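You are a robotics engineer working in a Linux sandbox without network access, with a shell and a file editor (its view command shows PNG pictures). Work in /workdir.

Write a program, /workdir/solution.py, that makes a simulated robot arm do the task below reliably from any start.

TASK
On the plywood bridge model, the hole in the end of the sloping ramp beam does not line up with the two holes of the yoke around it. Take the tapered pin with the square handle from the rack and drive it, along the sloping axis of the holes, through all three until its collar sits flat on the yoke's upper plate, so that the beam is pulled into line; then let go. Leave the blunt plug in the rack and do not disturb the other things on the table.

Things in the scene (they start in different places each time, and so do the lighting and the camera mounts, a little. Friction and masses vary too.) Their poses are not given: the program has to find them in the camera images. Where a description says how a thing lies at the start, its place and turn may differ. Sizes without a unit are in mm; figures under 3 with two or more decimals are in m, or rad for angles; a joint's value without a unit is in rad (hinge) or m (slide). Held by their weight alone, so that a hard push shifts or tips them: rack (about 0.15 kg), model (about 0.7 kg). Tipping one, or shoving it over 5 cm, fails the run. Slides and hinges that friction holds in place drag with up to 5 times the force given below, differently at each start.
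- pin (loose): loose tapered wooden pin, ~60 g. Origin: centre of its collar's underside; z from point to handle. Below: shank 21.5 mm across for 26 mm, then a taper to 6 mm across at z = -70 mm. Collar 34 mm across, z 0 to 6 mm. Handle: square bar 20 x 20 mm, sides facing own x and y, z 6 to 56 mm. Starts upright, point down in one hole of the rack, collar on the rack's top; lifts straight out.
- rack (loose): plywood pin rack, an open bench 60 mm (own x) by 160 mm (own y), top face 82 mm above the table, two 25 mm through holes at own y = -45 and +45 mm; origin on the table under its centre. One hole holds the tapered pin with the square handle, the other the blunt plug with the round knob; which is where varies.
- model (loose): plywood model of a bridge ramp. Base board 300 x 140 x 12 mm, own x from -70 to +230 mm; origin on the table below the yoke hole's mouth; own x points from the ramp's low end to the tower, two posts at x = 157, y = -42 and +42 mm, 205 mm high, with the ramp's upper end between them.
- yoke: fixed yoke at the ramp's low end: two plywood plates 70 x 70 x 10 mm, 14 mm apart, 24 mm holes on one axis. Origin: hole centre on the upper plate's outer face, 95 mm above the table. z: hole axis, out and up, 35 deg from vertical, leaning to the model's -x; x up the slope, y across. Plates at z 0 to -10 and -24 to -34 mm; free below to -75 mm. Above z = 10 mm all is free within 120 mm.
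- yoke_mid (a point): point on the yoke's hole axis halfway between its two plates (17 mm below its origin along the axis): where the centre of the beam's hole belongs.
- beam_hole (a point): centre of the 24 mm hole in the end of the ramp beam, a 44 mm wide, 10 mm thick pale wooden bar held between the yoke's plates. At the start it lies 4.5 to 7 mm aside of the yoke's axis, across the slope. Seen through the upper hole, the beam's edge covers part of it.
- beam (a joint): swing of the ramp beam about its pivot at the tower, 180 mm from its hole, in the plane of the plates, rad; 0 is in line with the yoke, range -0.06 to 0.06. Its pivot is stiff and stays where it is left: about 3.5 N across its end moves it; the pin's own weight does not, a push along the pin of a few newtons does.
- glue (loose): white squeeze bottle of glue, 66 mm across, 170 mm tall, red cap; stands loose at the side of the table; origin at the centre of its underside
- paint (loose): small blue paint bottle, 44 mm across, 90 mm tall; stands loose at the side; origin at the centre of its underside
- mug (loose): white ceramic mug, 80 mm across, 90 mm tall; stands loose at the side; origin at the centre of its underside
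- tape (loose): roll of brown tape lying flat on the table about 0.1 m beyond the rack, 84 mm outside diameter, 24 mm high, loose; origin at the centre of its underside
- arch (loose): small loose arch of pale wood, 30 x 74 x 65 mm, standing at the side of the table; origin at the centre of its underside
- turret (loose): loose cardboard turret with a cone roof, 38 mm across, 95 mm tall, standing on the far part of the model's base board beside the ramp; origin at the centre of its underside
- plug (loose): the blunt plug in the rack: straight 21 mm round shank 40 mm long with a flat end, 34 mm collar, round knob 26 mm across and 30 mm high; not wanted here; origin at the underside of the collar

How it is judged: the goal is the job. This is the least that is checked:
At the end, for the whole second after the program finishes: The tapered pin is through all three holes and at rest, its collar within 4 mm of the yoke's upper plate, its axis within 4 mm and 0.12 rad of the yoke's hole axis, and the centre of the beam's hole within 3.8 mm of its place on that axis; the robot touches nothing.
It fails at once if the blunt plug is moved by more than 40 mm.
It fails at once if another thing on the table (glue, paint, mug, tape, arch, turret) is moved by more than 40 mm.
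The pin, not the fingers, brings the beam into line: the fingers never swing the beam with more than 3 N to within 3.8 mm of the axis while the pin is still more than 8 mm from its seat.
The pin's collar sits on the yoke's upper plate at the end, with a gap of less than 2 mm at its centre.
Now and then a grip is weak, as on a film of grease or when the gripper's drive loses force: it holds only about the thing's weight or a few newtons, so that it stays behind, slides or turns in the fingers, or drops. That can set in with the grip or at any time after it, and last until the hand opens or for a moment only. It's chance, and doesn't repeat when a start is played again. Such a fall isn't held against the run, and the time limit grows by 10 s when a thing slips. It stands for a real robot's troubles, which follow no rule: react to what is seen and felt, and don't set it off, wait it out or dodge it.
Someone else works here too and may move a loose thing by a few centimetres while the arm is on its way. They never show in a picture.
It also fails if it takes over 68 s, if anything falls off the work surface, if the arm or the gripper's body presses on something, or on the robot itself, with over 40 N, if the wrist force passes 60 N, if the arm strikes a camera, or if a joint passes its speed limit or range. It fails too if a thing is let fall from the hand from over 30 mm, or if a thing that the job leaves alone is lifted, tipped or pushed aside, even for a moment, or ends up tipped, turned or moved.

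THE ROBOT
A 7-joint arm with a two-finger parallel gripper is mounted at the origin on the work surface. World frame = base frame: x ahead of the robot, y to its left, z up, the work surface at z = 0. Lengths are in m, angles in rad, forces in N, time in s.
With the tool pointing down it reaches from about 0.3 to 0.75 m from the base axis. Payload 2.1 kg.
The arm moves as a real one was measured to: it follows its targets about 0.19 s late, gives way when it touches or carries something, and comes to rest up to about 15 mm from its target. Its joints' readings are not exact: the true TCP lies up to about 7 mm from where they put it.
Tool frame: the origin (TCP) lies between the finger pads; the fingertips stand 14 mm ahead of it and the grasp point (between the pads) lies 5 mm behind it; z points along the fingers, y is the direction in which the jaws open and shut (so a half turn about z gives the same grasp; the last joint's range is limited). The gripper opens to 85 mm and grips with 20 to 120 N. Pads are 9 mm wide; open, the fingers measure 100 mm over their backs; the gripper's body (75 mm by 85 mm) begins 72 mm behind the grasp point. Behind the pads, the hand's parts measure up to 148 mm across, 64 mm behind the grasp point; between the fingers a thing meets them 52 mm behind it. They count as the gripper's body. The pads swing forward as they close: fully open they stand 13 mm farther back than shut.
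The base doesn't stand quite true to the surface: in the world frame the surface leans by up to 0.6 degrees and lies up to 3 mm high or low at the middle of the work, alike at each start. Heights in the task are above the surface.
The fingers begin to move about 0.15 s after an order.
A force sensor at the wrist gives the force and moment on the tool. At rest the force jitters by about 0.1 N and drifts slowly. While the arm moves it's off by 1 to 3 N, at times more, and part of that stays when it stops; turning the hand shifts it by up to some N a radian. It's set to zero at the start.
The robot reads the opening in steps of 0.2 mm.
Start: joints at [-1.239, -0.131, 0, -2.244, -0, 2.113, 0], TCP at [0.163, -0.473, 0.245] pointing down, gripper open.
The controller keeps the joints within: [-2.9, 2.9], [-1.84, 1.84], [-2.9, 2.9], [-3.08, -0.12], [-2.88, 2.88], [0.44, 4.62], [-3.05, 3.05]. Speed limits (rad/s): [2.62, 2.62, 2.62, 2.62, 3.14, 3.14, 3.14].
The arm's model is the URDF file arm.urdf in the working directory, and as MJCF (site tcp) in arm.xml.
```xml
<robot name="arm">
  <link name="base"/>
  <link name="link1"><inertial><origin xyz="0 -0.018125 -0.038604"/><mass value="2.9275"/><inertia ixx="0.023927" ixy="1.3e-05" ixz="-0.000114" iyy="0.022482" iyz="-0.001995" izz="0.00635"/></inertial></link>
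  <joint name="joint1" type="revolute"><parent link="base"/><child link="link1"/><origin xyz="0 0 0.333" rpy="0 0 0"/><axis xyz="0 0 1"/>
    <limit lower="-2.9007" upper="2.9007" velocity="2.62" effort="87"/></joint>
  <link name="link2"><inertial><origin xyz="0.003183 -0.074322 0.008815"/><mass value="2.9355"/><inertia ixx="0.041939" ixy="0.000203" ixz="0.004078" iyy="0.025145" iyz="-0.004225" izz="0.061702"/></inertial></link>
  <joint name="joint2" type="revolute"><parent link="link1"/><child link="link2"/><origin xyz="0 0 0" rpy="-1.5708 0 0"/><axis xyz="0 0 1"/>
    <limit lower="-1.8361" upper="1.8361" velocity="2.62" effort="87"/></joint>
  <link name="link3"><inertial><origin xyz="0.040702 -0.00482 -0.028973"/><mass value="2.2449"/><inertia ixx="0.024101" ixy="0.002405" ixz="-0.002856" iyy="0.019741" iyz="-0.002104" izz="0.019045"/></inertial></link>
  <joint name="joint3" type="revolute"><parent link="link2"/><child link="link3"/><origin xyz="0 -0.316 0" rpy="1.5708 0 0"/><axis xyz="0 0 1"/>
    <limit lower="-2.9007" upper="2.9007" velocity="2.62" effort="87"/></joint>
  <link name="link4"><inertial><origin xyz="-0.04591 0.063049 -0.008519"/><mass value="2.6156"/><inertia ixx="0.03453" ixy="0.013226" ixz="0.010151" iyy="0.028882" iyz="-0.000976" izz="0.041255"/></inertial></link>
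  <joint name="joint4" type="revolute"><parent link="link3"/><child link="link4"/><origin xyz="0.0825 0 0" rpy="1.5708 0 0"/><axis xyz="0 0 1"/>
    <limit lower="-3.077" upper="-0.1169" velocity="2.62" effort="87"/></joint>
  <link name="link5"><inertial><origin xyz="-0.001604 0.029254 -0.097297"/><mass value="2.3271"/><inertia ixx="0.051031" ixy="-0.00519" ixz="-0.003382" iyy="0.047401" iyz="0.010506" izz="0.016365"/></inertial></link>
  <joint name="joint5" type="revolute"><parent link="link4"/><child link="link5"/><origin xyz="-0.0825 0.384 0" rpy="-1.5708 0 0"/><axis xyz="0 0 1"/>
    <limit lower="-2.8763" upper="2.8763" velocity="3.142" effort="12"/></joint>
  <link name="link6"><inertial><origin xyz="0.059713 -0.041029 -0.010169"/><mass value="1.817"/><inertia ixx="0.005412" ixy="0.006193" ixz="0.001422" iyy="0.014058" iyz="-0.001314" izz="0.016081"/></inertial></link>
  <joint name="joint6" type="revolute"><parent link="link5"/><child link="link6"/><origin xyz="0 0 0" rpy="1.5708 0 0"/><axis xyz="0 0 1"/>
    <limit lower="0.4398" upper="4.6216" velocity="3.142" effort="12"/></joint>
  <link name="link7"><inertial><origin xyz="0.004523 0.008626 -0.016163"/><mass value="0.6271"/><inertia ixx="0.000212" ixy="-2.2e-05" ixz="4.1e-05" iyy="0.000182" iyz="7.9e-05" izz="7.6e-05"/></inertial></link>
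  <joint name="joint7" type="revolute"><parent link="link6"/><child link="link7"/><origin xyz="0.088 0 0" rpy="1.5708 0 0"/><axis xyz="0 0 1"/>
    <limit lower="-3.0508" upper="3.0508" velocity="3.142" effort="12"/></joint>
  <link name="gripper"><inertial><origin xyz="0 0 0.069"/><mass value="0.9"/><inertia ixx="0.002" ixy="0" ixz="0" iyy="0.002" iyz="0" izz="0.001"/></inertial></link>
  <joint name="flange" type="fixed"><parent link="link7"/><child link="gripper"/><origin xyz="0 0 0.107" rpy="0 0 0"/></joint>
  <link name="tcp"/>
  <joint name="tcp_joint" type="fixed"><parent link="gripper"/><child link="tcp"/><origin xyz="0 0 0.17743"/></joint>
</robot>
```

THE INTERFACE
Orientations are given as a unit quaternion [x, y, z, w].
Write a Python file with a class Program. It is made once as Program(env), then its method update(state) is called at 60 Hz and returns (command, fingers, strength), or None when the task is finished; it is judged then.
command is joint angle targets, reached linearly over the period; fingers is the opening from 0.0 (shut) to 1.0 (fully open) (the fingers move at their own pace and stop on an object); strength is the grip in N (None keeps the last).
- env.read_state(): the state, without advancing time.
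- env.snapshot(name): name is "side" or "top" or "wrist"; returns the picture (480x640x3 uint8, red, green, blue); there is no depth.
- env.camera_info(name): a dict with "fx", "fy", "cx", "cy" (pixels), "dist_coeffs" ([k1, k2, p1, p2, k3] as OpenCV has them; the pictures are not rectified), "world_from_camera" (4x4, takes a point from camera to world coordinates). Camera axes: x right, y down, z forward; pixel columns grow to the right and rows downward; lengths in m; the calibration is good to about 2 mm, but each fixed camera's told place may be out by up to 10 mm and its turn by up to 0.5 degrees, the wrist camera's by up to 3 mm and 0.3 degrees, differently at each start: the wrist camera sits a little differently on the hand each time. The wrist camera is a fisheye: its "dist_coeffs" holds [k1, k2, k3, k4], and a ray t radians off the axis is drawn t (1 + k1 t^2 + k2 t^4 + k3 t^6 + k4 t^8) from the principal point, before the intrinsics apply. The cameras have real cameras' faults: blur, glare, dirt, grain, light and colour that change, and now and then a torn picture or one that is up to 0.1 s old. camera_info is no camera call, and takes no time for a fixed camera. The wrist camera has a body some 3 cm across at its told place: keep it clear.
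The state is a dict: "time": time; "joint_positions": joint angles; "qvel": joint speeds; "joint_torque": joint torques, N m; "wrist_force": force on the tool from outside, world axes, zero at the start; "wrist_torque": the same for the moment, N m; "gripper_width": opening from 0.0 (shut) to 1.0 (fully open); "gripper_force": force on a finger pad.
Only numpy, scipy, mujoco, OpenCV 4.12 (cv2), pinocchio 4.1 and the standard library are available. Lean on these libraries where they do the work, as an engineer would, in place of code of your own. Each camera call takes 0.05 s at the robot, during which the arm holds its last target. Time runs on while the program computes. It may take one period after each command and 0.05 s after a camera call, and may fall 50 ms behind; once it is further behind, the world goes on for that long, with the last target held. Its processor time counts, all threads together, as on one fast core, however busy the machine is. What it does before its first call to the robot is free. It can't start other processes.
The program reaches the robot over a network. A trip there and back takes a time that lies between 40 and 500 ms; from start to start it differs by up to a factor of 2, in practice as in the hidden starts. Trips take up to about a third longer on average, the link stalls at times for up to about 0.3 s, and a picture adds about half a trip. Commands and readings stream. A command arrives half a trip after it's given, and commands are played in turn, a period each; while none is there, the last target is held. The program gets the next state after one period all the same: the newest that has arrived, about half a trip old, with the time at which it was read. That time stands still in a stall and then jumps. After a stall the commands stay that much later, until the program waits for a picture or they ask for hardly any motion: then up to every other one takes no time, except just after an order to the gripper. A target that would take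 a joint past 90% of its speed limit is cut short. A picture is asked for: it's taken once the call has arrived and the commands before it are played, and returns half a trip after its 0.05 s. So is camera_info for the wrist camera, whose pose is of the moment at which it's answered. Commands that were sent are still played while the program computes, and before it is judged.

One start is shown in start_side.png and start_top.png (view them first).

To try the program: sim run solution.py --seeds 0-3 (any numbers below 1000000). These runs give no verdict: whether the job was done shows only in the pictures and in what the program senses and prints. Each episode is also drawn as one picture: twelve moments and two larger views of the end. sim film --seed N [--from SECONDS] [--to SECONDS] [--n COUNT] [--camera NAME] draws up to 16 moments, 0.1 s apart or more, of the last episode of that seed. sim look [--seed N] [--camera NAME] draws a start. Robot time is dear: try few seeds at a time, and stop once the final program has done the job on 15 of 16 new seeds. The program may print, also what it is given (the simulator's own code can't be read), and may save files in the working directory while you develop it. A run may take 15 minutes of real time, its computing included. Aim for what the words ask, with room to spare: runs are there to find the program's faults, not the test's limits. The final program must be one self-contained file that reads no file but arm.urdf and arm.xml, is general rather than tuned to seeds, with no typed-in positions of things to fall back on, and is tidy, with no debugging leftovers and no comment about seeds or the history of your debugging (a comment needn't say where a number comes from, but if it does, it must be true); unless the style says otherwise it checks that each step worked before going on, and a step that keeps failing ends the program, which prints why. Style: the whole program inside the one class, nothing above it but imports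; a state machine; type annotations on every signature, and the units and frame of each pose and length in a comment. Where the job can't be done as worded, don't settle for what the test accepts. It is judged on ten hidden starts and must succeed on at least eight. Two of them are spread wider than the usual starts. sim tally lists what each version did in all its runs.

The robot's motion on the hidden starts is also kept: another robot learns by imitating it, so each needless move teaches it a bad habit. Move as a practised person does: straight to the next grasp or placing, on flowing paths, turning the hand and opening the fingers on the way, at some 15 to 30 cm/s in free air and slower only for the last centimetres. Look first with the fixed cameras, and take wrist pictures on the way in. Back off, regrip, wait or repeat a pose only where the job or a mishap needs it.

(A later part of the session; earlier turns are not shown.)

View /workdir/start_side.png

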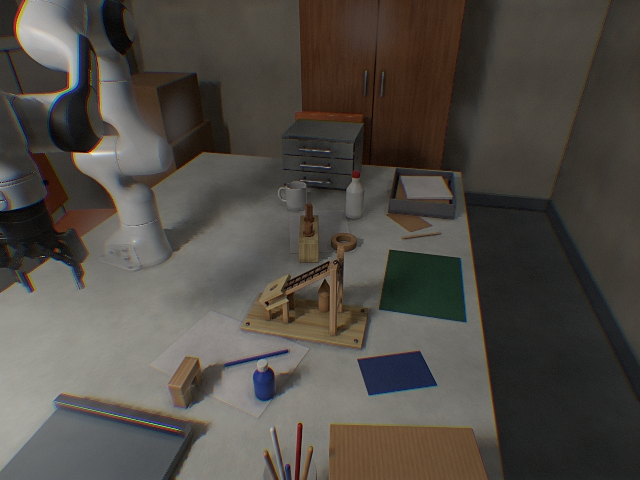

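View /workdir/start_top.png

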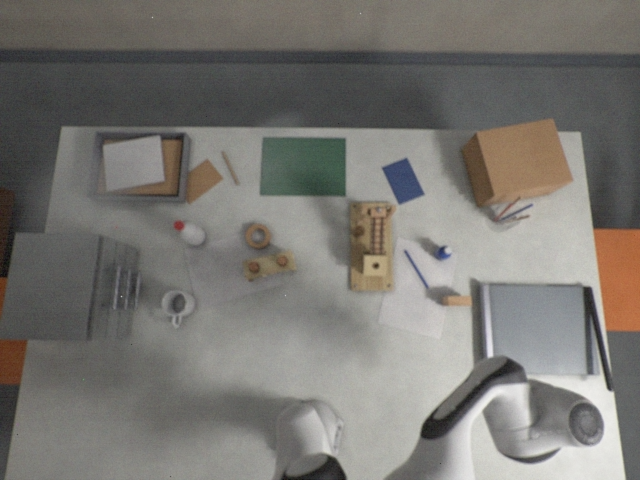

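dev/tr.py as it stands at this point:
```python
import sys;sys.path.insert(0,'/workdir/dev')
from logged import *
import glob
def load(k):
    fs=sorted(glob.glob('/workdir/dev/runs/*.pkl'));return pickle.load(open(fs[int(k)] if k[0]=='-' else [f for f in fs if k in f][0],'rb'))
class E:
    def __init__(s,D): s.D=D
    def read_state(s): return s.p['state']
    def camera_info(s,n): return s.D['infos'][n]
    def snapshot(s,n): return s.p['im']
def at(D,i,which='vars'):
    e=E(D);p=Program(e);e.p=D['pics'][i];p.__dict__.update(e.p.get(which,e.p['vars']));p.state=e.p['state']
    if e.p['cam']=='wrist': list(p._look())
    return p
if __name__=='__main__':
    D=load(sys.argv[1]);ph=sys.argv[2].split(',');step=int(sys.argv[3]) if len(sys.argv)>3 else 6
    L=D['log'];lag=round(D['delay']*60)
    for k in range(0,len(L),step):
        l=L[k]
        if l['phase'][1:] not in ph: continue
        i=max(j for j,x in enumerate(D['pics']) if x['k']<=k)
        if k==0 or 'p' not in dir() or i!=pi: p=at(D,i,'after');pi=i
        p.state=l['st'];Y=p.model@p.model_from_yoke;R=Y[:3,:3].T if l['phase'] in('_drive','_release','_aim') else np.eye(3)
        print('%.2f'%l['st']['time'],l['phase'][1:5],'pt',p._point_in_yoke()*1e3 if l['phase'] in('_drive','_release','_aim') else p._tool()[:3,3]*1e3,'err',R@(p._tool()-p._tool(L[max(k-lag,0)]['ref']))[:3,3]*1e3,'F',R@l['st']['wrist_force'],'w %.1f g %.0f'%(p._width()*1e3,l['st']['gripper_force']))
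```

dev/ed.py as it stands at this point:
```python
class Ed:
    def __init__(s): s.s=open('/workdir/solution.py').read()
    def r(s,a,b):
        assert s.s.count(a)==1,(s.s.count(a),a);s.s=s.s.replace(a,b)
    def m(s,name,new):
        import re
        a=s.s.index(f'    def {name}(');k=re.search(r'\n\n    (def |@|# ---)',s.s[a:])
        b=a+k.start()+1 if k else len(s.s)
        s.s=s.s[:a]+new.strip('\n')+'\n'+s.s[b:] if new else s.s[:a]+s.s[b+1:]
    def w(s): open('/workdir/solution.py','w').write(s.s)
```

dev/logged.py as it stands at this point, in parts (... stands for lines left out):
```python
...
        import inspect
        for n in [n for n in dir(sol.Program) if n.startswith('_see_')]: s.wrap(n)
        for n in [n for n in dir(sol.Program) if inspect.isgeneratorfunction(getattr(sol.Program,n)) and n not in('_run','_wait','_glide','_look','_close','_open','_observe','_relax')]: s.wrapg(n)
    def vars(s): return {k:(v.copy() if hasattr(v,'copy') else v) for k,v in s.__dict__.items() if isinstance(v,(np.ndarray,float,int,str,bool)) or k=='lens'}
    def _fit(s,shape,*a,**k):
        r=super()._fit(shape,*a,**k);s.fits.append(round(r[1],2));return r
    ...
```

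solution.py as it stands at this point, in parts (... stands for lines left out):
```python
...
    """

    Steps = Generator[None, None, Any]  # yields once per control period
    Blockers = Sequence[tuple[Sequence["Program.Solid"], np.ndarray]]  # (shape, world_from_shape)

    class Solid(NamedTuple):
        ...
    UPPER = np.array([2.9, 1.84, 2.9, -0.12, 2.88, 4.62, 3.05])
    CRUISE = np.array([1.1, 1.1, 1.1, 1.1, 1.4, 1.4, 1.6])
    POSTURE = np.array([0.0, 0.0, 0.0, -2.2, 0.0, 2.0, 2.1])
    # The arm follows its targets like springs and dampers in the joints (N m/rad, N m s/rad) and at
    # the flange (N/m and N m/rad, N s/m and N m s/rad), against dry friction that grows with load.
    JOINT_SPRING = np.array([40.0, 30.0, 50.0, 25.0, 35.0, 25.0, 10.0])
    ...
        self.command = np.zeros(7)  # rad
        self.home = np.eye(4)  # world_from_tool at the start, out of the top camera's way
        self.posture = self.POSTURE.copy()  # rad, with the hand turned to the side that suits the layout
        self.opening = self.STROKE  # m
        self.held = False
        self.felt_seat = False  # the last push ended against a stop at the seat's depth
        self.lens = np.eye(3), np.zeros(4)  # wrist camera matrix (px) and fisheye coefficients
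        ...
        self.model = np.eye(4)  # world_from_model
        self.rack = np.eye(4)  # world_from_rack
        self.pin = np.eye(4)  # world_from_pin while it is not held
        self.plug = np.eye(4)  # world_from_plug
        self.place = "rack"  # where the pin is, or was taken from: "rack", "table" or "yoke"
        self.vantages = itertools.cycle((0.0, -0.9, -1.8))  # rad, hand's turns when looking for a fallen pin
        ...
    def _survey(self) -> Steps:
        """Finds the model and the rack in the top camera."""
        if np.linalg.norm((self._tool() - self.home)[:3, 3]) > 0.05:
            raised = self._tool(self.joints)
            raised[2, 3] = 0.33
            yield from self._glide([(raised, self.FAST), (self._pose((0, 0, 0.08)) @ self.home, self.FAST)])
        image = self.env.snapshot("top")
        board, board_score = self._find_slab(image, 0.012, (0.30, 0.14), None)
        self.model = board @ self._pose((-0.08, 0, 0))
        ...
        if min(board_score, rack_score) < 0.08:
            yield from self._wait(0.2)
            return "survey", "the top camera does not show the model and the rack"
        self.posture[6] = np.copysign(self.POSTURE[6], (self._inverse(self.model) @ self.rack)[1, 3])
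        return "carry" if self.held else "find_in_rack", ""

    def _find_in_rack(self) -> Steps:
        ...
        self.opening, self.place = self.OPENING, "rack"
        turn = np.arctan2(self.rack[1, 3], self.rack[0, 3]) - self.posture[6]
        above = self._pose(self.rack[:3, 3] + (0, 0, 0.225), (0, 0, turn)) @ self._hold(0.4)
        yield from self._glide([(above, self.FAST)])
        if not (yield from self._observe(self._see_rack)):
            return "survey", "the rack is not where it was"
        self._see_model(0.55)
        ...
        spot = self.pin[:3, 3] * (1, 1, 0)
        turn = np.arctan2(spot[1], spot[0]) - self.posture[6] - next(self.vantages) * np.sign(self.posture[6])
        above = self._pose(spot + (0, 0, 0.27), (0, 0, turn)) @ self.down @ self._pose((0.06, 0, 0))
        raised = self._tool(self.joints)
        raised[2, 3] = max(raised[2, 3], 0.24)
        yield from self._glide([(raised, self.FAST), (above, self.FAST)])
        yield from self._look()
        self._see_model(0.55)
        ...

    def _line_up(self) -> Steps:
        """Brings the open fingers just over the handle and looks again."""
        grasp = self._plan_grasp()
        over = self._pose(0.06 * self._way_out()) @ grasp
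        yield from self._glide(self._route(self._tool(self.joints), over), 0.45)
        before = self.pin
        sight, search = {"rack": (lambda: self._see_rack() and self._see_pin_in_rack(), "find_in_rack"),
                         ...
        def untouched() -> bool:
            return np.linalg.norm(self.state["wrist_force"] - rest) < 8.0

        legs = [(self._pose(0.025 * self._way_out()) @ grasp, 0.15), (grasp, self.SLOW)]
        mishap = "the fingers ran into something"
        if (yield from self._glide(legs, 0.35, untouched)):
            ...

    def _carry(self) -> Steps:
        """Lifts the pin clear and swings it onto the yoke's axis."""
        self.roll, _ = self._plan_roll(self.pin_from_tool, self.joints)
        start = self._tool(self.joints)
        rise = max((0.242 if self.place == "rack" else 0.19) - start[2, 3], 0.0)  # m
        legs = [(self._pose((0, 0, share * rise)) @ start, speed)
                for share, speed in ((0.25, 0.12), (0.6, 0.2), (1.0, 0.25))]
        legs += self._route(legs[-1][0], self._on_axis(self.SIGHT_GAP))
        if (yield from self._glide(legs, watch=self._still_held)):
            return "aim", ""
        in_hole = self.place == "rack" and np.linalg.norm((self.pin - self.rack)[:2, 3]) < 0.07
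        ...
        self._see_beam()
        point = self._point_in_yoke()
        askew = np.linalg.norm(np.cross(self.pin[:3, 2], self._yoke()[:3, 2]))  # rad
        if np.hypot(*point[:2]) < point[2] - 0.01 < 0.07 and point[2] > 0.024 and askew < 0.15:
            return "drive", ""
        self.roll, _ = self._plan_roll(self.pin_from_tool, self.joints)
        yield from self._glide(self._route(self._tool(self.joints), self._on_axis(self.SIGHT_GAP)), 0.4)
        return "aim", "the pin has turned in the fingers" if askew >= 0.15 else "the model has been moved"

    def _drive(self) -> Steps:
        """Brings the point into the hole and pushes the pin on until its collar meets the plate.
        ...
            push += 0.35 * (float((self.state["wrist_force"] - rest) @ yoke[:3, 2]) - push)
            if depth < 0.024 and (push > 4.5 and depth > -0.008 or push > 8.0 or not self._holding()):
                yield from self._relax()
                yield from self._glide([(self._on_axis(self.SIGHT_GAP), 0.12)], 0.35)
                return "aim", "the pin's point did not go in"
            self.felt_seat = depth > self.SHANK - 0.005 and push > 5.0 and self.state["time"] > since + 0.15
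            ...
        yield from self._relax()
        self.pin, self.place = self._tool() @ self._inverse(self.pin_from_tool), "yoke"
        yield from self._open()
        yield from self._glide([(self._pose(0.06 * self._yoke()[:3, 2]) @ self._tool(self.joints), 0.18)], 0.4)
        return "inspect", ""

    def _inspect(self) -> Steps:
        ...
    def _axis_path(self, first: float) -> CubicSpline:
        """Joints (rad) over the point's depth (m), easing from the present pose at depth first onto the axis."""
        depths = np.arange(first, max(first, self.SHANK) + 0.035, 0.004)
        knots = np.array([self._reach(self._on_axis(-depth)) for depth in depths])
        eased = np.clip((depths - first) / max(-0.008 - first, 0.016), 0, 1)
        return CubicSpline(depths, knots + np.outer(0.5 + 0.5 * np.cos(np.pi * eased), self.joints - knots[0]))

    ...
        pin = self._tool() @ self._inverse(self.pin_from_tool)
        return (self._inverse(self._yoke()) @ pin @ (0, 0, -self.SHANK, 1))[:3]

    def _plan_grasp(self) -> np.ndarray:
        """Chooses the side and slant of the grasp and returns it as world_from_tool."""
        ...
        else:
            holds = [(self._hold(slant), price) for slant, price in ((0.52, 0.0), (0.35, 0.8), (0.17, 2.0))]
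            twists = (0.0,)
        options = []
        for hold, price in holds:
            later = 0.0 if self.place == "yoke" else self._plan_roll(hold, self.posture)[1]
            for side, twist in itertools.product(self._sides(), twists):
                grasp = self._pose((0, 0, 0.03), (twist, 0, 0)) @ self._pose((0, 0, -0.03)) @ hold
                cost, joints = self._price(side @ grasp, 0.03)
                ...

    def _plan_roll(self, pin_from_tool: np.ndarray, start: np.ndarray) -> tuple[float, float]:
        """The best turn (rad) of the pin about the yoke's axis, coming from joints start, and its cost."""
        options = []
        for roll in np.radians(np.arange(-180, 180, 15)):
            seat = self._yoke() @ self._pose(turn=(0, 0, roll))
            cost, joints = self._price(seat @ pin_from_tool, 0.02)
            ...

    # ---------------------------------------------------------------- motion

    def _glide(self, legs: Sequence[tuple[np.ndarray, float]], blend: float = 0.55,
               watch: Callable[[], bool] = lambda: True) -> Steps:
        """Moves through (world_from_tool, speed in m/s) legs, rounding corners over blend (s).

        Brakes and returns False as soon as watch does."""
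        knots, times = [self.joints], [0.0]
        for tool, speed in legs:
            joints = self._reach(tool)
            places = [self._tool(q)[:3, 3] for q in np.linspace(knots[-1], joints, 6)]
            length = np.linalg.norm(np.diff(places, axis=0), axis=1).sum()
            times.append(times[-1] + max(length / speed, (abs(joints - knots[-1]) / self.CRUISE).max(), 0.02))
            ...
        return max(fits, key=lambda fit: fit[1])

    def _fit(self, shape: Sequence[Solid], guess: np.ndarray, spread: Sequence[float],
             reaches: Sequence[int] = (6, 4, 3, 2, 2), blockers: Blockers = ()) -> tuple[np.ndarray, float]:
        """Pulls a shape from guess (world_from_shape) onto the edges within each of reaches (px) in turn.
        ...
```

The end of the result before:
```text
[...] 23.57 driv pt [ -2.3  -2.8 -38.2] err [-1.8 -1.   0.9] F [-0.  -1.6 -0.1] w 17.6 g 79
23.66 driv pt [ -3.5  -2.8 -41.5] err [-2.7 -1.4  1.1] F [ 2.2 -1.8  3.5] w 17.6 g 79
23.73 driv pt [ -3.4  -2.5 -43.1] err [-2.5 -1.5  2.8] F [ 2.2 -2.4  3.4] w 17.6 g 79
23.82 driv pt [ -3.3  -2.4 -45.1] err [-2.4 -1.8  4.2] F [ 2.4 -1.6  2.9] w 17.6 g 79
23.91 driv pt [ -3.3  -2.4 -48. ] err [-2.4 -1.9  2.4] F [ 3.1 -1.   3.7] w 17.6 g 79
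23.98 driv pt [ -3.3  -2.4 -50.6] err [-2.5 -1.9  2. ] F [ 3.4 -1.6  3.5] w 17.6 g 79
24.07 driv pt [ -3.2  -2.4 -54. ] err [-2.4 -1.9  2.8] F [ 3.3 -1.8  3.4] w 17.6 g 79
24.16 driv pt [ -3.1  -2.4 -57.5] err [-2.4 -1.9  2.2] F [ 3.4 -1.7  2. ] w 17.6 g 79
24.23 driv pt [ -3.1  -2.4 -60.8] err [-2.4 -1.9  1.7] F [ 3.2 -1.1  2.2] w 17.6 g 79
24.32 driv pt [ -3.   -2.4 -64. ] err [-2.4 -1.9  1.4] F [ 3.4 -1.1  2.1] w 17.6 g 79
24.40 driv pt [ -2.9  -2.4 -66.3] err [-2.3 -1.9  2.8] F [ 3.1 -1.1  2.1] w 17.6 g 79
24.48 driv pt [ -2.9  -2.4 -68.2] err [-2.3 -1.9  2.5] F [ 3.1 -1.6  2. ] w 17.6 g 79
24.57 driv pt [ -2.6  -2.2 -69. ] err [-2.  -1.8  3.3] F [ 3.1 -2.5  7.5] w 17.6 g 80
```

```bash
cd /workdir; cat > dev/t9.py <<'E'
import sys;sys.path.insert(0,'/workdir/dev')
from tr import *
np.set_printoptions(precision=2)
D=load('020845');print(D['pics'][2]['state']['joint_positions'],D['pics'][3]['state']['joint_positions'])
p=at(D,3,'after');print(np.degrees(p.roll))
for r in range(-180,180,15):
    s=p._yoke()@p._pose(turn=(0,0,np.radians(r)))
    print(r,*p._price(s@p.pin_from_tool,.02),*p._price(s@p._pose((0,0,.115))@p.pin_from_tool,.02))
E
python dev/t9.py
```

```text
[ 0.62  0.16  0.   -2.08 -0.21  1.76  2.83] [-0.6  -0.67  0.   -2.97  1.05  2.26 -2.93]
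90.0
-180 100.0 [-0.22 -0.19  0.   -2.73 -0.02  2.64  3.07] 100.0 [-0.23 -0.63  0.   -2.81 -0.01  2.28  3.04]
-165 100.0 [-0.18 -0.19  0.   -2.74 -0.3   2.65  3.12] 100.0 [-0.15 -0.64 -0.   -2.83 -0.2   2.3   3.01]
-150 100.0 [-0.15 -0.19 -0.   -2.75 -0.59  2.65 -3.1 ] 0.8954162239218915 [-0.08 -0.67 -0.   -2.87 -0.38  2.31  2.98]
-135 100.0 [-0.11 -0.2   0.   -2.77 -0.87  2.64 -3.05] 0.6613798397101058 [-0.02 -0.7  -0.   -2.91 -0.56  2.32  2.94]
-120 100.0 [-0.08 -0.2   0.   -2.79 -1.15  2.62 -3.  ] 0.6308478150748635 [ 0.04 -0.73  0.   -2.97 -0.75  2.34  2.89]
-105 0.7715176467816158 [-0.05 -0.2   0.   -2.81 -1.42  2.59 -2.96] 100.0 [ 0.07 -0.78  0.   -3.03 -0.93  2.37  2.83]
-90 0.6091419470842518 [-0.02 -0.21 -0.   -2.85 -1.68  2.55 -2.93] 100.0 [ 0.07 -0.85  0.   -3.11 -1.12  2.42  2.75]
-75 0.5336102777034257 [-0.01 -0.21 -0.   -2.89 -1.93  2.5  -2.92] 100.0 [ 0.03 -0.92  0.   -3.19 -1.32  2.5   2.65]
-60 0.5536567942569925 [-0.01 -0.22 -0.   -2.94 -2.19  2.46 -2.92] 100.0 [-0.09 -1.    0.   -3.25 -1.57  2.66  2.56]
-45 0.737450201742418 [-0.04 -0.22 -0.   -2.98 -2.45  2.41 -2.94] 100.0 [-0.24 -1.01 -0.   -3.25 -2.    2.85  2.65]
-30 100.0 [-0.1  -0.22 -0.   -3.02 -2.73  2.36 -2.98] 100.0 [-0.23 -1.99 -0.   -3.78 -0.56  2.83  0.93]
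-15 100.0 [-0.15  0.66  0.   -3.02  0.11  4.8   0.21] 100.0 [-0.25 -1.95  0.   -3.83 -0.14  3.    0.29]
0 100.0 [-0.35  0.66 -0.   -3.02 -0.2   4.8  -0.13] 100.0 [-0.19 -1.95 -0.   -3.82  0.36  2.99 -0.41]
15 100.0 [-0.39 -0.2  -0.   -3.03  2.65  2.31  3.12] 100.0 [-0.23 -1.01  0.   -3.25  2.32  2.84 -2.64]
30 100.0 [-0.46 -0.19  0.   -2.99  2.37  2.33  3.06] 100.0 [-0.37 -1.02 -0.   -3.28  1.86  2.67 -2.51]
45 100.0 [-0.5  -0.18  0.   -2.94  2.12  2.35  3.01] 100.0 [-0.54 -0.94 -0.   -3.23  1.56  2.46 -2.59]
60 0.8700162457268481 [-0.51 -0.18  0.   -2.89  1.88  2.39  2.98] 100.0 [-0.63 -0.84  0.   -3.15  1.36  2.33 -2.73]
75 0.730727982846078 [-0.5  -0.17 -0.   -2.84  1.65  2.42  2.95] 100.0 [-0.65 -0.76 -0.   -3.07  1.18  2.27 -2.84]
90 0.6531375026518356 [-0.48 -0.17 -0.   -2.8   1.43  2.46  2.94] 0.7860659315802623 [-0.63 -0.71 -0.   -2.99  1.01  2.24 -2.94]
105 0.6327605389058435 [-0.44 -0.17 -0.   -2.76  1.2   2.5   2.94] 100.0 [-0.59 -0.67  0.   -2.93  0.85  2.24 -3.01]
120 0.6682228672390662 [-0.39 -0.17 -0.   -2.74  0.98  2.53  2.94] 100.0 [-0.53 -0.64  0.   -2.88  0.68  2.24 -3.08]
135 0.7623486753439843 [-0.35 -0.17  0.   -2.72  0.75  2.56  2.96] 100.0 [-0.46 -0.63  0.   -2.84  0.51  2.25 -3.13]
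150 0.919075361975034 [-0.3  -0.18  0.   -2.71  0.5   2.59  2.98] 100.0 [-0.38 -0.62 -0.   -2.82  0.34  2.26  3.11]
165 100.0 [-0.26 -0.18 -0.   -2.72  0.24  2.62  3.02] 100.0 [-0.31 -0.62 -0.   -2.81  0.16  2.27  3.08]
```

```bash
cd /workdir; cat > dev/t9.py <<'E'
import sys;sys.path.insert(0,'/workdir/dev')
from tr import *
import pinocchio
np.set_printoptions(precision=2)
D=load('020845');p=at(D,3,'after');p.rack=p.plug=p._pose((5,5,0))
def ik(tool,sg,lim):
    q=p._reach(tool);q[6]=(q[6]-sg*1.6+np.pi)%(2*np.pi)-np.pi+sg*1.6
    if abs(q[6])>lim:
      for tg in np.linspace(q[6],sg*lim,6)[1:]:
        for _ in range(30):
            n=p._tool(q);e=np.r_[tool[:3,3]-n[:3,3],pinocchio.log3(tool[:3,:3]@n[:3,:3].T),tg-q[6]]
            if abs(e).max()<2e-5:break
            J=np.vstack([p._jacobian(q,p.tcp),np.eye(7)[6]]);s=np.linalg.solve(J.T@J+1e-5*np.eye(7),J.T@e);q+=s/max(1,3*abs(s).max())
    return q
for x,y,yaw in [(.38,-.09,-13),(.43,-.09,-12),(.43,-.09,-22),(.53,-.1,-11),(.53,-.1,-25),(.40,-.2,-27)]:
    p.model=p._pose((x,y,0),(0,0,np.radians(yaw)));print('model',x,y,yaw)
    for sl in (0,10,20,30,40):
        o=[]
        for sg in (1,-1):
          best=(-9,0)
          for r in range(-180,180,15):
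            s=p._yoke()@p._pose(turn=(0,0,np.radians(r)));qs=[ik(s@p._pose((0,0,h))@p._hold(np.radians(sl)),sg,9) for h in (0,.115)]
            m=min(min((q-p.LOWER).min(),(p.UPPER-q).min(),1.7-abs(q[4])) for q in qs)
            if m>best[0]:best=(round(float(m),2),r)
          o.append(best)
        print('  slant',sl,o)
    s=p._yoke()@p._pose(turn=(0,0,np.pi))
    print('  swivel',*[ik(s@p._pose((0,0,h))@p._hold(.52),1,2.9) for h in (0,.06,.115)])
E
python dev/t9.py
```

```text
model 0.38 -0.09 -13
  slant 0 [(-0.34, 75), (-0.34, 165)]
  slant 10 [(-0.16, -180), (-0.16, -180)]
  slant 20 [(-0.08, -180), (-0.1, -180)]
  slant 30 [(-0.08, -180), (-0.1, -180)]
  slant 40 [(-0.09, 165), (-0.1, -165)]
  swivel [-0.66 -0.37  0.5  -2.86  0.34  2.6   2.9 ] [-0.56 -0.64  0.38 -2.91  0.33  2.38  2.9 ] [-0.53 -0.87  0.32 -2.93  0.3   2.15  2.9 ]
model 0.43 -0.09 -12
  slant 0 [(-0.19, -180), (-0.19, -180)]
  slant 10 [(-0.11, -180), (-0.08, -180)]
  slant 20 [(-0.1, -180), (-0.09, -180)]
  slant 30 [(-0.1, -180), (-0.09, -180)]
  slant 40 [(-0.1, -180), (-0.09, -180)]
  swivel [-0.95 -0.25  0.79 -2.71  0.34  2.6   2.9 ] [-0.67 -0.47  0.5  -2.77  0.34  2.42  2.9 ] [-0.59 -0.67  0.4  -2.8   0.32  2.24  2.9 ]
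model 0.43 -0.09 -22
  slant 0 [(-0.16, 45), (-0.16, 45)]
  slant 10 [(-0.24, 75), (-0.0, -150)]
  slant 20 [(-0.17, -60), (0.14, -165)]
  slant 30 [(-0.22, -60), (0.13, -180)]
  slant 40 [(-0.26, -45), (0.09, -165)]
  swivel [-1.27 -0.4   1.16 -2.69  0.61  2.52  2.9 ] [-0.99 -0.61  0.88 -2.75  0.62  2.33  2.9 ] [-0.89 -0.81  0.74 -2.77  0.6   2.12  2.9 ]
model 0.53 -0.1 -11
  slant 0 [(0.1, 75), (0.1, 165)]
  slant 10 [(0.06, -15), (0.06, -15)]
  slant 20 [(-0.03, -15), (-0.03, -15)]
  slant 30 [(-0.03, 15), (-0.03, 15)]
  slant 40 [(-0.1, -180), (-0.09, -180)]
  swivel [ 1.    0.22 -1.17 -2.39  0.35  2.54  2.9 ] [-1.31 -0.25  1.13 -2.47  0.34  2.42  2.9 ] [-0.92 -0.37  0.73 -2.52  0.33  2.3   2.9 ]
model 0.53 -0.1 -25
  slant 0 [(-0.17, -60), (-0.17, -180)]
  slant 10 [(0.1, 90), (0.29, -165)]
  slant 20 [(0.04, 60), (0.34, 165)]
  slant 30 [(-0.01, 15), (0.21, -180)]
  slant 40 [(-0.15, 15), (0.14, -180)]
  swivel [ 1.23  0.51 -1.39 -2.35  0.73  2.4   2.9 ] [-1.57 -0.58  1.4  -2.42  0.74  2.26  2.9 ] [-1.36 -0.69  1.16 -2.46  0.74  2.11  2.9 ]
model 0.4 -0.2 -27
  slant 0 [(-0.17, 75), (-0.17, 165)]
  slant 10 [(-0.15, -180), (-0.07, -180)]
  slant 20 [(-0.11, -180), (-0.08, -180)]
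  slant 30 [(-0.1, -180), (-0.08, -180)]
  slant 40 [(-0.1, -180), (-0.08, -180)]
  swivel [-1.29 -0.24  0.87 -2.69  0.35  2.59  2.9 ] [-0.97 -0.45  0.54 -2.75  0.34  2.42  2.9 ] [-0.87 -0.65  0.42 -2.78  0.33  2.24  2.9 ]
```

```bash
cd /workdir; python - <<'E'
import sys;sys.path.insert(0,'dev')
from ed import Ed
e=Ed()
e.r('''    Blockers = ''','''    Legs = list[tuple[np.ndarray, float]]  # (joints in rad, TCP speed on the way there in m/s)
    Elbow = tuple[float, float]  # rough second and third joint (rad), which set the elbow's sideways lean
    Blockers = ''')
e.r('''    # The arm follows''','''    # Leaning the elbow turns the last joint away from its limit. Each lean comes with its cost.
    UPRIGHT = (0.0, 0.0)
    ELBOWS = [(UPRIGHT, 0.0)] + [((a * second, b * third), cost) for second, third, cost in
                                 ((0.38, 0.65, 0.15), (0.55, 0.85, 0.6)) for a in (-1, 1) for b in (-1, 1)]
    # The arm follows''')
e.r('''        self.opening = self.STROKE  # m
''','''        self.elbow = self.UPRIGHT
        self.opening = self.STROKE  # m
''')
e.r('''            raised = self._tool(self.joints)
            raised[2, 3] = 0.33
            yield from self._glide([(raised, self.FAST), (self._pose((0, 0, 0.08)) @ self.home, self.FAST)])
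''','''            yield from self._travel(self._pose((0, 0, 0.08)) @ self.home, 0.33)
''')
e.r('''        self.posture[6] = np.copysign(self.POSTURE[6], (self._inverse(self.model) @ self.rack)[1, 3])
''','''        self._plan_posture()
''')
e.r('''        yield from self._glide([(above, self.FAST)])
''','''        yield from self._travel(above, 0.24)
''')
e.r('''        raised = self._tool(self.joints)
        raised[2, 3] = max(raised[2, 3], 0.24)
        yield from self._glide([(raised, self.FAST), (above, self.FAST)])
''','''        yield from self._travel(above, 0.24)
''')
e.r("self._glide(self._route(self._tool(self.joints), over), 0.45)","self._glide(self._route(self.joints, self._reach(over, self.elbow)), 0.45)")
e.r("legs = [(self._pose(0.025 * self._way_out()) @ grasp, 0.15), (grasp, self.SLOW)]","legs = self._legs([(self._pose(0.025 * self._way_out()) @ grasp, 0.15), (grasp, self.SLOW)])")
e.r('''        self.roll, _ = self._plan_roll(self.pin_from_tool, self.joints)
        start = self._tool(self.joints)
''','''        start = self._tool(self.joints)
''')
e.r('''        legs = [(self._pose((0, 0, share * rise)) @ start, speed)
                for share, speed in ((0.25, 0.12), (0.6, 0.2), (1.0, 0.25))]
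        legs += self._route(legs[-1][0], self._on_axis(self.SIGHT_GAP))
''','''        legs = self._legs([(self._pose((0, 0, share * rise)) @ start, speed)
                           for share, speed in ((0.25, 0.12), (0.6, 0.2), (1.0, 0.25))])
        legs += self._route_to_yoke(legs[-1][0])
''')
e.r('''        if np.hypot(*point[:2]) < point[2] - 0.01 < 0.07 and point[2] > 0.024 and askew < 0.15:
            return "drive", ""
        self.roll, _ = self._plan_roll(self.pin_from_tool, self.joints)
        yield from self._glide(self._route(self._tool(self.joints), self._on_axis(self.SIGHT_GAP)), 0.4)
        return "aim", "the pin has turned in the fingers" if askew >= 0.15 else "the model has been moved"
''','''        cost, joints = self._price_insertion(self.pin_from_tool, self.roll, self.elbow)
        in_reach = cost < self.BARRED and abs(joints - self.joints).max() < 0.7
        if in_reach and np.hypot(*point[:2]) < point[2] - 0.01 < 0.07 and point[2] > 0.024 and askew < 0.15:
            return "drive", ""
        yield from self._glide(self._route_to_yoke(self.joints), 0.4)
        return "aim", "the model has been moved, or the pin has turned in the fingers"
''')
e.r("self._glide([(self._on_axis(self.SIGHT_GAP), 0.12)], 0.35)","self._glide(self._legs([(self._on_axis(gap), 0.12) for gap in (0.01, self.SIGHT_GAP)]), 0.35)")
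e.r('''        yield from self._glide([(self._pose(0.06 * self._yoke()[:3, 2]) @ self._tool(self.joints), 0.18)], 0.4)
''','''        axis, start = self._yoke()[:3, 2], self._tool(self.joints)
        yield from self._glide(self._legs([(self._pose(back * axis) @ start, 0.18) for back in (0.03, 0.06)]), 0.4)
''')
e.r('''        knots = np.array([self._reach(self._on_axis(-depth)) for depth in depths])
''','''        knots = np.array([joints for joints, _ in self._legs([(self._on_axis(-depth), 0.0) for depth in depths])])
''')
e.r('''            later = 0.0 if self.place == "yoke" else self._plan_roll(hold, self.posture)[1]
''','''            if min((option[0] for option in options), default=np.inf) < price + 0.3:
                break
            later = 0.0 if self.place == "yoke" else self._plan_insertion(hold, self.posture)[0] - base
''')
e.r('''        options = []
        for hold, price in holds:''','''        options = []
        base = 0.0
        for hold, price in holds:''')
e.m('_plan_grasp','''
    def _plan_posture(self) -> None:
        """Chooses the side to which the hand is turned: away from the model unless the insertion suffers."""
        away = np.sign((self._inverse(self.model) @ self.rack)[1, 3])
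        options = []
        for side, price in ((away, 0.0), (-away, 0.5)):
            posture = self.POSTURE * (1, 1, 1, 1, 1, 1, side)
            options.append((self._plan_insertion(self._hold(self.SLANTS[0][0]), posture)[0] + price, posture))
        self.posture = min(options, key=lambda option: option[0])[1]

    def _plan_grasp(self) -> np.ndarray:
        """Chooses the side and slant of the grasp and returns it as world_from_tool."""
        if self.place == "table":  # the fingertips stop 8 mm past the handle's axis, short of the table
            holds = [(self._hold(slant, (0.019 * np.sin(slant) + 0.0045 * np.cos(slant) - 0.008, 0, 0.035)), price)
                     for slant, price in self.TABLE_SLANTS]
            twists = (0.0, -0.2, 0.2)  # rad, which the closing jaws take out
        else:
            holds, twists = [(self._hold(slant), price) for slant, price in self.SLANTS], (0.0,)
        best = (self.BARRED, self.pin, self.pin_from_tool)
        for hold, price in holds:
            options = []
            for side, twist in itertools.product(self._sides(), twists):
                grasp = self._pose((0, 0, 0.035), (twist, 0, 0)) @ self._pose((0, 0, -0.035)) @ hold
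                joints = self._reach(side @ grasp, self.elbow)
                cost = price + self._price(side @ grasp, joints, 0.03) + 5 * abs(twist)
                options.append((cost + 0.4 * abs(joints[6] - self.joints[6]), side, grasp))
            option = min(options, key=lambda option: option[0])
            if option[0] < best[0] and (self.place == "yoke" or self._plan_insertion(hold, self.posture)[0] < self.BARRED):
                best = option
        if best[0] >= self.BARRED:
            raise self.Failure("no grasp of the pin is within reach and clear of the other things")
        _, self.pin, self.pin_from_tool = best
        return self.pin @ self.pin_from_tool
''')
e.r("    # Things.",'''    # Slants of the grasp (rad between the fingers and the pin) with their costs: pin standing, pin lying.
    SLANTS = ((0.52, 0.0), (0.35, 0.8), (0.17, 2.0))
    TABLE_SLANTS = ((0.95, 0.0), (0.75, 0.3), (1.15, 0.5), (1.35, 1.5))

    # Things.''')
e.m('_plan_roll','''
    def _plan_insertion(self, pin_from_tool: np.ndarray, start: np.ndarray) -> tuple[float, float, Elbow]:
        """Cost, turn of the pin about the yoke's axis (rad) and elbow of the best insertion from joints start."""
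        best = (self.BARRED, 0.0, self.UPRIGHT)
        for elbow, price in self.ELBOWS:
            if best[0] < price + 0.5:
                break
            for roll in np.radians(np.arange(-180, 180, 15) if elbow == self.UPRIGHT else (180, 150, -150, 120, -120)):
                cost, joints = self._price_insertion(pin_from_tool, roll, elbow)
                cost += price + abs(joints - start) @ (0, 0, 0.2, 0, 0.2, 0, 0.4)
                best = min(best, (cost, roll, elbow))
        return best

    def _price_insertion(self, pin_from_tool: np.ndarray, roll: float, elbow: Elbow) -> tuple[float, np.ndarray]:
        """Cost of driving the pin with this grasp, turn (rad) and elbow, and the joints (rad) it starts from."""
        tools = [self._yoke() @ self._pose((0, 0, height), (0, 0, roll)) @ pin_from_tool
                 for height in np.linspace(self.SHANK + self.SIGHT_GAP, 0, 3)]
        first = joints = self._reach(tools[0], elbow)
        cost = 0.0
        for tool in tools:
            joints = self._solve(tool, joints, elbow)
            cost = max(cost, self._price(tool, joints, 0.02))
            if cost >= self.BARRED:
                break
        return cost + 0.3 * abs(joints[2] - first[2]), first
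''')
e.m('_price','''
    def _price(self, tool: np.ndarray, joints: np.ndarray, room: float) -> float:
        """Cost of reaching world_from_tool with joints (rad) near their limits or with less than room (m)."""
        margin = min((joints - self.LOWER).min(), (self.UPPER - joints).min())
        if margin < 0.06 or np.abs(self._tool(joints) - tool).max() > 1e-3:
            return self.BARRED
        clearance = self._clearance(tool, self.HAND[2:])
        return self.BARRED if clearance < 0.003 else 12 * max(0.2 - margin, 0) + 60 * max(room - clearance, 0)
''')
e.m('_route','''
    def _route_to_yoke(self, first: np.ndarray) -> Legs:
        """Plans the insertion and returns the legs from joints first (rad) to where it starts."""
        cost, self.roll, self.elbow = self._plan_insertion(self.pin_from_tool, first)
        if cost >= self.BARRED:
            raise self.Failure("the yoke is out of reach with this grasp")
        return self._route(first, self._reach(self._on_axis(self.SIGHT_GAP), self.elbow))

    def _route(self, first: np.ndarray, last: np.ndarray) -> Legs:
        """Legs from joints first to last (rad), bowed in front of or over the things in between."""
        spheres = self.HAND
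        if self.held:
            point = self._apply(self._inverse(self.pin_from_tool), np.array([0, 0, -self.SHANK]))
            spheres = np.vstack([spheres, np.r_[point, 0.005]])

        def clearance(path: Sequence[np.ndarray]) -> float:
            return min(self._clearance(self._tool(joints), spheres, self.DOUBT) for joints in path)

        room = min(0.018, clearance([first, last])) - 0.006
        halfway = (first + last) / 2
        best = (-np.inf, halfway)
        for back, rise in ((0, 0), (0.03, 0.01), (0, 0.04), (0.06, 0.02), (0.05, 0.06), (0, 0.1), (0.06, 0.12)):
            via = self._pose(self.model[:3, :3] @ (-back, 0, rise)) @ self._tool(halfway)
            middle = self._solve(via, halfway, None)
            found = clearance([*np.linspace(first, middle, 8), *np.linspace(middle, last, 8)])
            if found > best[0] and self._price(via, middle, 0.0) < self.BARRED:
                best = (found, middle)
            if best[0] > room:
                break
        return [(best[1], self.FAST), (last, self.FAST)]

    def _legs(self, stops: Sequence[tuple[np.ndarray, float]]) -> Legs:
        """Legs from the present joints through nearby (world_from_tool, speed in m/s) stops."""
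        legs = [(self.joints, 0.0)]
        for tool, speed in stops:
            legs.append((self._solve(tool, legs[-1][0], self.elbow), speed))
        return legs[1:]
''')
e.r('''    def _glide(self, legs: Sequence[tuple[np.ndarray, float]], blend: float = 0.55,
               watch: Callable[[], bool] = lambda: True) -> Steps:
        """Moves through (world_from_tool, speed in m/s) legs, rounding corners over blend (s).
''','''    def _travel(self, goal: np.ndarray, height: float) -> Steps:
        """Moves to goal (world_from_tool) with the elbow upright, first rising to height (m) if lower."""
        start, legs = self._tool(self.joints), []
        if start[2, 3] < height - 0.01:
            legs = [(self._solve(self._pose((0, 0, height - start[2, 3])) @ start, self.joints, None), self.FAST)]
        self.elbow = self.UPRIGHT
        yield from self._glide(legs + self._route(legs[0][0] if legs else self.joints, self._reach(goal, self.elbow)))

    def _glide(self, legs: Legs, blend: float = 0.55, watch: Callable[[], bool] = lambda: True) -> Steps:
        """Moves through legs, rounding their corners over blend (s).
''')
e.r('''        for tool, speed in legs:
            joints = self._reach(tool)
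''','''        for joints, speed in legs:
''')
e.m('_reach','''
    def _reach(self, tool: np.ndarray, elbow: Elbow) -> np.ndarray:
        """Joints (rad) for world_from_tool in the working posture, the last one within half a turn of zero."""
        bearing = np.arctan2(tool[1, 3], tool[0, 3])
        seed = self.POSTURE + (bearing - elbow[1], *elbow, 0, 0, 0, 0)
        seed[6] = bearing - np.arctan2(tool[1, 0], tool[0, 0])
        joints = self._solve(tool, seed, elbow)
        joints[6] = (joints[6] + np.pi) % (2 * np.pi) - np.pi
        return joints
''')
e.m('_solve','''
    def _solve(self, tool: np.ndarray, seed: np.ndarray, elbow: Elbow | None) -> np.ndarray:
        """Joints (rad) near seed for world_from_tool, with the elbow's lean if one is given."""
        joints = seed.copy()
        for _ in range(30):
            now = self._tool(joints)
            sin, cos = np.sin(joints), np.cos(joints)
            if elbow is None:
                lean, slope = 0.0, (0, 0)
            elif elbow == self.UPRIGHT:
                lean, slope = -joints[2], (0, 1)
            else:
                lean, slope = np.prod(np.sin(elbow)) - sin[1] * sin[2], (cos[1] * sin[2], sin[1] * cos[2])
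            error = np.r_[tool[:3, 3] - now[:3, 3], pinocchio.log3(tool[:3, :3] @ now[:3, :3].T), lean]
            if np.abs(error).max() < 2e-5:
                break
            jacobian = np.vstack([self._jacobian(joints, self.tcp), (0, *slope, 0, 0, 0, 0)])
            step = np.linalg.solve(jacobian.T @ jacobian + 1e-4 * np.eye(7), jacobian.T @ error)
            joints += step / max(1.0, 2 * np.abs(step).max())
        return joints
''')
e.r("self.plug = np.eye(4)  # world_from_plug","self.plug = self._pose((0, 0, -1))  # world_from_plug, out of the way until it has been seen")
e.w()
s=open('dev/logged.py').read()
s=s.replace("'_close',","'_close','_travel',").replace("or k=='lens'","or k in('lens','elbow')")
open('dev/logged.py','w').write(s)
E
cat > dev/plan_test.py <<'E'
import sys;sys.path.insert(0,'/workdir/dev')
from tr import *
np.set_printoptions(precision=2)
D=load('020845');p=at(D,0);q0=p.state['joint_positions'].copy();rng=np.random.default_rng(0)
def run(g,tr):
    for _ in g: tr.append(p.joints.copy());cm.append(p.command.copy());p.state=dict(p.state,joint_positions=p.joints.copy())
st=[]
for n in range(int(sys.argv[1])):
    s=rng.choice([-1,1]);x=rng.uniform(.37,.58);y=s*rng.uniform(.04,.25);yaw=rng.uniform(-.45,.45)
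    p.model=p._pose((x,y,0),(0,0,yaw))
    while True:
        p.rack=p._pose((rng.uniform(.38,.65),-s*rng.uniform(.04,.27),0),(0,0,rng.uniform(-.8,.8)))
        c=p._apply(np.linalg.inv(p.model)@p.rack,np.array([[a,b,0] for a in(-.03,.03) for b in(-.08,0,.08)]))
        if not ((abs(c[:,0]-.08)<.16)&(abs(c[:,1])<.085)).any(): break
    h=rng.integers(2);p.pin=p.rack@p._pose(p.RACK_HOLES[h],(0,0,rng.uniform(0,7)));p.plug=p.rack@p._pose(p.RACK_HOLES[1-h])
    p.joints=q0.copy();p.held=False;p.place='rack';p.elbow=p.UPRIGHT;tr=[];cm=[];T=[];ct=[]
    desc=f'{n} m {x:.2f} {y:.2f} {np.degrees(yaw):.0f} r {p.rack[:2,3]}'
    try:
        t=time.process_time();p._plan_posture();ct.append(time.process_time()-t)
        above=p._pose(p.rack[:3,3]+(0,0,.225),(0,0,np.arctan2(p.rack[1,3],p.rack[0,3])-p.posture[6]))@p._hold(.4);run(p._travel(above,.24),tr);T.append(len(tr))
        t=time.process_time();g=p._plan_grasp();ct.append(time.process_time()-t);run(p._glide(p._route(p.joints,p._reach(p._pose((0,0,.06))@g,p.elbow)),.45),tr);T.append(len(tr))
        run(p._glide(p._legs([(g,.1)])),tr);T.append(len(tr));cl1=min(p._clearance(p._tool(q),p.HAND[2:]) for q in tr[::6]);p.held=True;p.state=dict(p.state,gripper_width=.018/.085);k=len(tr)
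        t=time.process_time();G=sol.Program._carry(p);next(G);ct.append(time.process_time()-t);run(G,tr);T.append(len(tr))
        sp=np.vstack([p.HAND[2:],np.r_[p._apply(np.linalg.inv(p.pin_from_tool),np.array([0,0,-.07])),.004]]);cl2=min(p._clearance(p._tool(q),sp) for q in tr[k+55::4]);zmax=max(p._tool(q)[2,3] for q in tr[k::4])
        path=p._axis_path(-.045);Q=path(np.linspace(-.045,.072,30));A=np.vstack([tr,Q]);mg=min((A-p.LOWER).min(),(p.UPPER-A).min());dv=abs(path(np.linspace(-.045,.072,30),1)).max()*.08
        cv=abs(np.diff(cm,axis=0)).max()*60
        st.append((mg,cl1,cl2,dv,zmax,cv,*np.diff([0]+T)/60,*ct,p.elbow!=p.UPRIGHT,p._grasp_terms(p.pin_from_tool)[0]))
        if mg<.1 or cl1<.015 or cl2<.012 or dv>1.3 or T[3]-T[2]>260 or T[1]-T[0]>110: print(desc,np.array(st[-1]),round(np.degrees(p.roll)),p.elbow,Q[0],Q[-1])
    except p.Failure as f: print(desc,'FAIL',f)
print('margin cl1 cl2 dv zmax cmdspeed T1..4 ct1..3 swivel slant');print(np.percentile(np.array(st,float),[0,10,50,90,100],axis=0))
E
OMP_NUM_THREADS=1 python dev/plan_test.py 150
```

```text
18 m 0.45 -0.06 8 r [0.45 0.2 ] [0.23 0.01 0.03 0.3  0.25 2.25 3.62 0.83 1.18 2.28 0.04 0.01 0.02 0.   0.52] -180 (0.0, 0.0) [-0.2  -0.57 -0.   -2.77  0.04  2.29  2.78] [-0.14 -0.14 -0.   -2.68  0.05  2.62  2.82]
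25 m 0.41 0.12 -23 r [ 0.62 -0.15] [0.22 0.04 0.03 0.31 0.29 1.86 2.75 2.1  1.18 3.   0.05 0.02 0.03 0.   0.52] 165 (0.0, 0.0) [ 0.43 -0.66  0.   -2.86  0.02  2.36 -2.11] [ 0.31 -0.24 -0.   -2.82  0.08  2.74 -2.29]
30 m 0.55 -0.06 11 r [0.59 0.22] [0.21 0.01 0.03 0.26 0.24 2.56 3.98 1.05 1.18 2.33 0.05 0.02 0.02 0.   0.52] -150 (0.0, 0.0) [-0.08 -0.28  0.   -2.57 -0.33  2.48  2.67] [-0.08  0.1  -0.   -2.42 -0.47  2.68  2.84]
42 m 0.49 -0.19 -19 r [0.46 0.2 ] [0.2  0.01 0.03 1.18 0.24 2.24 3.63 0.82 1.18 2.63 0.05 0.02 0.02 1.   0.52] -150 (-0.38, 0.65) [-0.85 -0.41  0.6  -2.61 -0.05  2.41  2.78] [-2.05 -0.23  1.79 -2.48 -0.08  2.66  2.85]
43 m 0.54 -0.16 -1 r [0.45 0.06] [0.23 0.01 0.03 0.24 0.23 2.59 2.97 0.83 1.18 2.   0.05 0.02 0.02 0.   0.52] -165 (0.0, 0.0) [-0.3  -0.22  0.   -2.48 -0.14  2.39  2.74] [-0.28  0.14 -0.   -2.34 -0.19  2.6   2.82]
57 m 0.53 -0.21 -5 r [0.46 0.1 ] [0.22 0.01 0.03 0.24 0.23 3.05 3.18 0.82 1.18 2.3  0.05 0.02 0.02 0.   0.52] -165 (0.0, 0.0) [-0.39 -0.19  0.   -2.46 -0.14  2.4   2.71] [-0.37  0.15 -0.   -2.32 -0.19  2.6   2.8 ]
83 m 0.58 -0.13 17 r [0.38 0.21] [ 0.04  0.03 -0.01  0.33  0.24  2.9   3.55  1.52  1.45  3.12  0.03  0.02  0.02  0.    0.52] -45 (0.0, 0.0) [-0.55  0.06 -0.   -2.91 -0.49  4.02  0.59] [-0.35  0.5   0.   -2.67 -0.23  4.21  0.48]
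85 m 0.57 0.19 21 r [ 0.63 -0.22] [0.31 0.01 0.03 0.63 0.34 3.83 2.68 0.82 1.18 3.17 0.06 0.04 0.04 1.   0.52] 120 (-0.55, -0.85) [ 1.4  -0.43 -1.25 -2.48  0.18  2.54 -2.61] [ 2.25 -0.46 -2.06 -2.3   0.27  2.71 -2.74]
90 m 0.40 0.20 -2 r [ 0.47 -0.21] [ 0.2   0.04 -0.01  0.31  0.24  4.25  2.12  1.85  1.2   3.17  0.04  0.01  0.03  0.    0.52] 165 (0.0, 0.0) [ 0.54 -0.62  0.   -2.83  0.08  2.37 -2.41] [ 0.46 -0.18 -0.   -2.75  0.16  2.72 -2.57]
96 m 0.41 0.18 13 r [ 0.4  -0.13] [0.21 0.01 0.03 0.91 0.24 3.08 2.18 1.05 1.18 2.28 0.04 0.02 0.02 1.   0.52] 150 (-0.38, -0.65) [ 0.68 -0.68 -0.36 -2.87  0.    2.4  -2.56] [ 1.24 -0.28 -0.94 -2.76  0.04  2.76 -2.67]
128 m 0.57 -0.24 15 r [0.49 0.24] [0.39 0.01 0.03 0.52 0.24 2.19 3.82 0.98 1.18 2.98 0.03 0.02 0.02 0.   0.52] -120 (0.0, 0.0) [-0.52 -0.17 -0.   -2.61 -0.54  2.96  1.95] [-0.5   0.21 -0.   -2.36 -1.22  3.03  2.66]
130 m 0.50 0.07 -7 r [ 0.61 -0.15] [0.2  0.01 0.03 0.28 0.27 3.36 2.75 0.82 1.18 2.67 0.05 0.01 0.02 0.   0.52] 165 (0.0, 0.0) [ 0.15 -0.42  0.   -2.67  0.14  2.38 -2.74] [ 0.13 -0.02  0.   -2.56  0.21  2.66 -2.85]
132 m 0.42 -0.22 -9 r [0.51 0.06] [0.19 0.01 0.03 0.31 0.24 2.8  3.12 1.05 1.18 2.37 0.05 0.02 0.02 0.   0.52] -150 (0.0, 0.0) [-0.47 -0.55 -0.   -2.8  -0.31  2.45  2.61] [-0.47 -0.1   0.   -2.67 -0.52  2.74  2.86]
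134 m 0.39 -0.08 -0 r [0.48 0.23] [0.22 0.01 0.03 0.61 0.24 2.76 3.7  0.92 1.18 2.67 0.05 0.02 0.02 1.   0.52] 150 (-0.38, 0.65) [-0.78 -0.78  0.33 -2.86  0.59  2.03  2.76] [-1.   -0.35  0.72 -2.78  0.82  2.41  2.64]
147 m 0.50 -0.10 11 r [0.57 0.14] [0.28 0.01 0.03 0.28 0.28 2.46 3.57 0.82 1.18 2.43 0.05 0.02 0.02 0.   0.52] -150 (0.0, 0.0) [-0.19 -0.42  0.   -2.71 -0.3   2.5   2.54] [-0.18 -0.01  0.   -2.57 -0.49  2.75  2.77]
margin cl1 cl2 dv zmax cmdspeed T1..4 ct1..3 swivel slant
[[ 0.04  0.01 -0.01  0.17  0.23  1.65  2.03  0.82  1.18  1.87  0.03  0.01  0.01  0.    0.35]
 [ 0.19  0.02  0.02  0.24  0.24  2.01  2.08  0.82  1.18  2.28  0.03  0.02  0.02  0.    0.52]
 [ 0.24  0.04  0.03  0.34  0.25  2.55  2.94  0.83  1.18  2.72  0.05  0.02  0.02  0.    0.52]
 [ 0.39  0.04  0.03  1.16  0.29  3.15  3.88  1.05  1.18  3.17  0.06  0.03  0.03  1.    0.52]
 [ 0.74  0.04  0.03  1.22  0.36  4.45  4.25  2.1   1.45  3.93  0.06  0.04  0.04  1.    0.52]]
```

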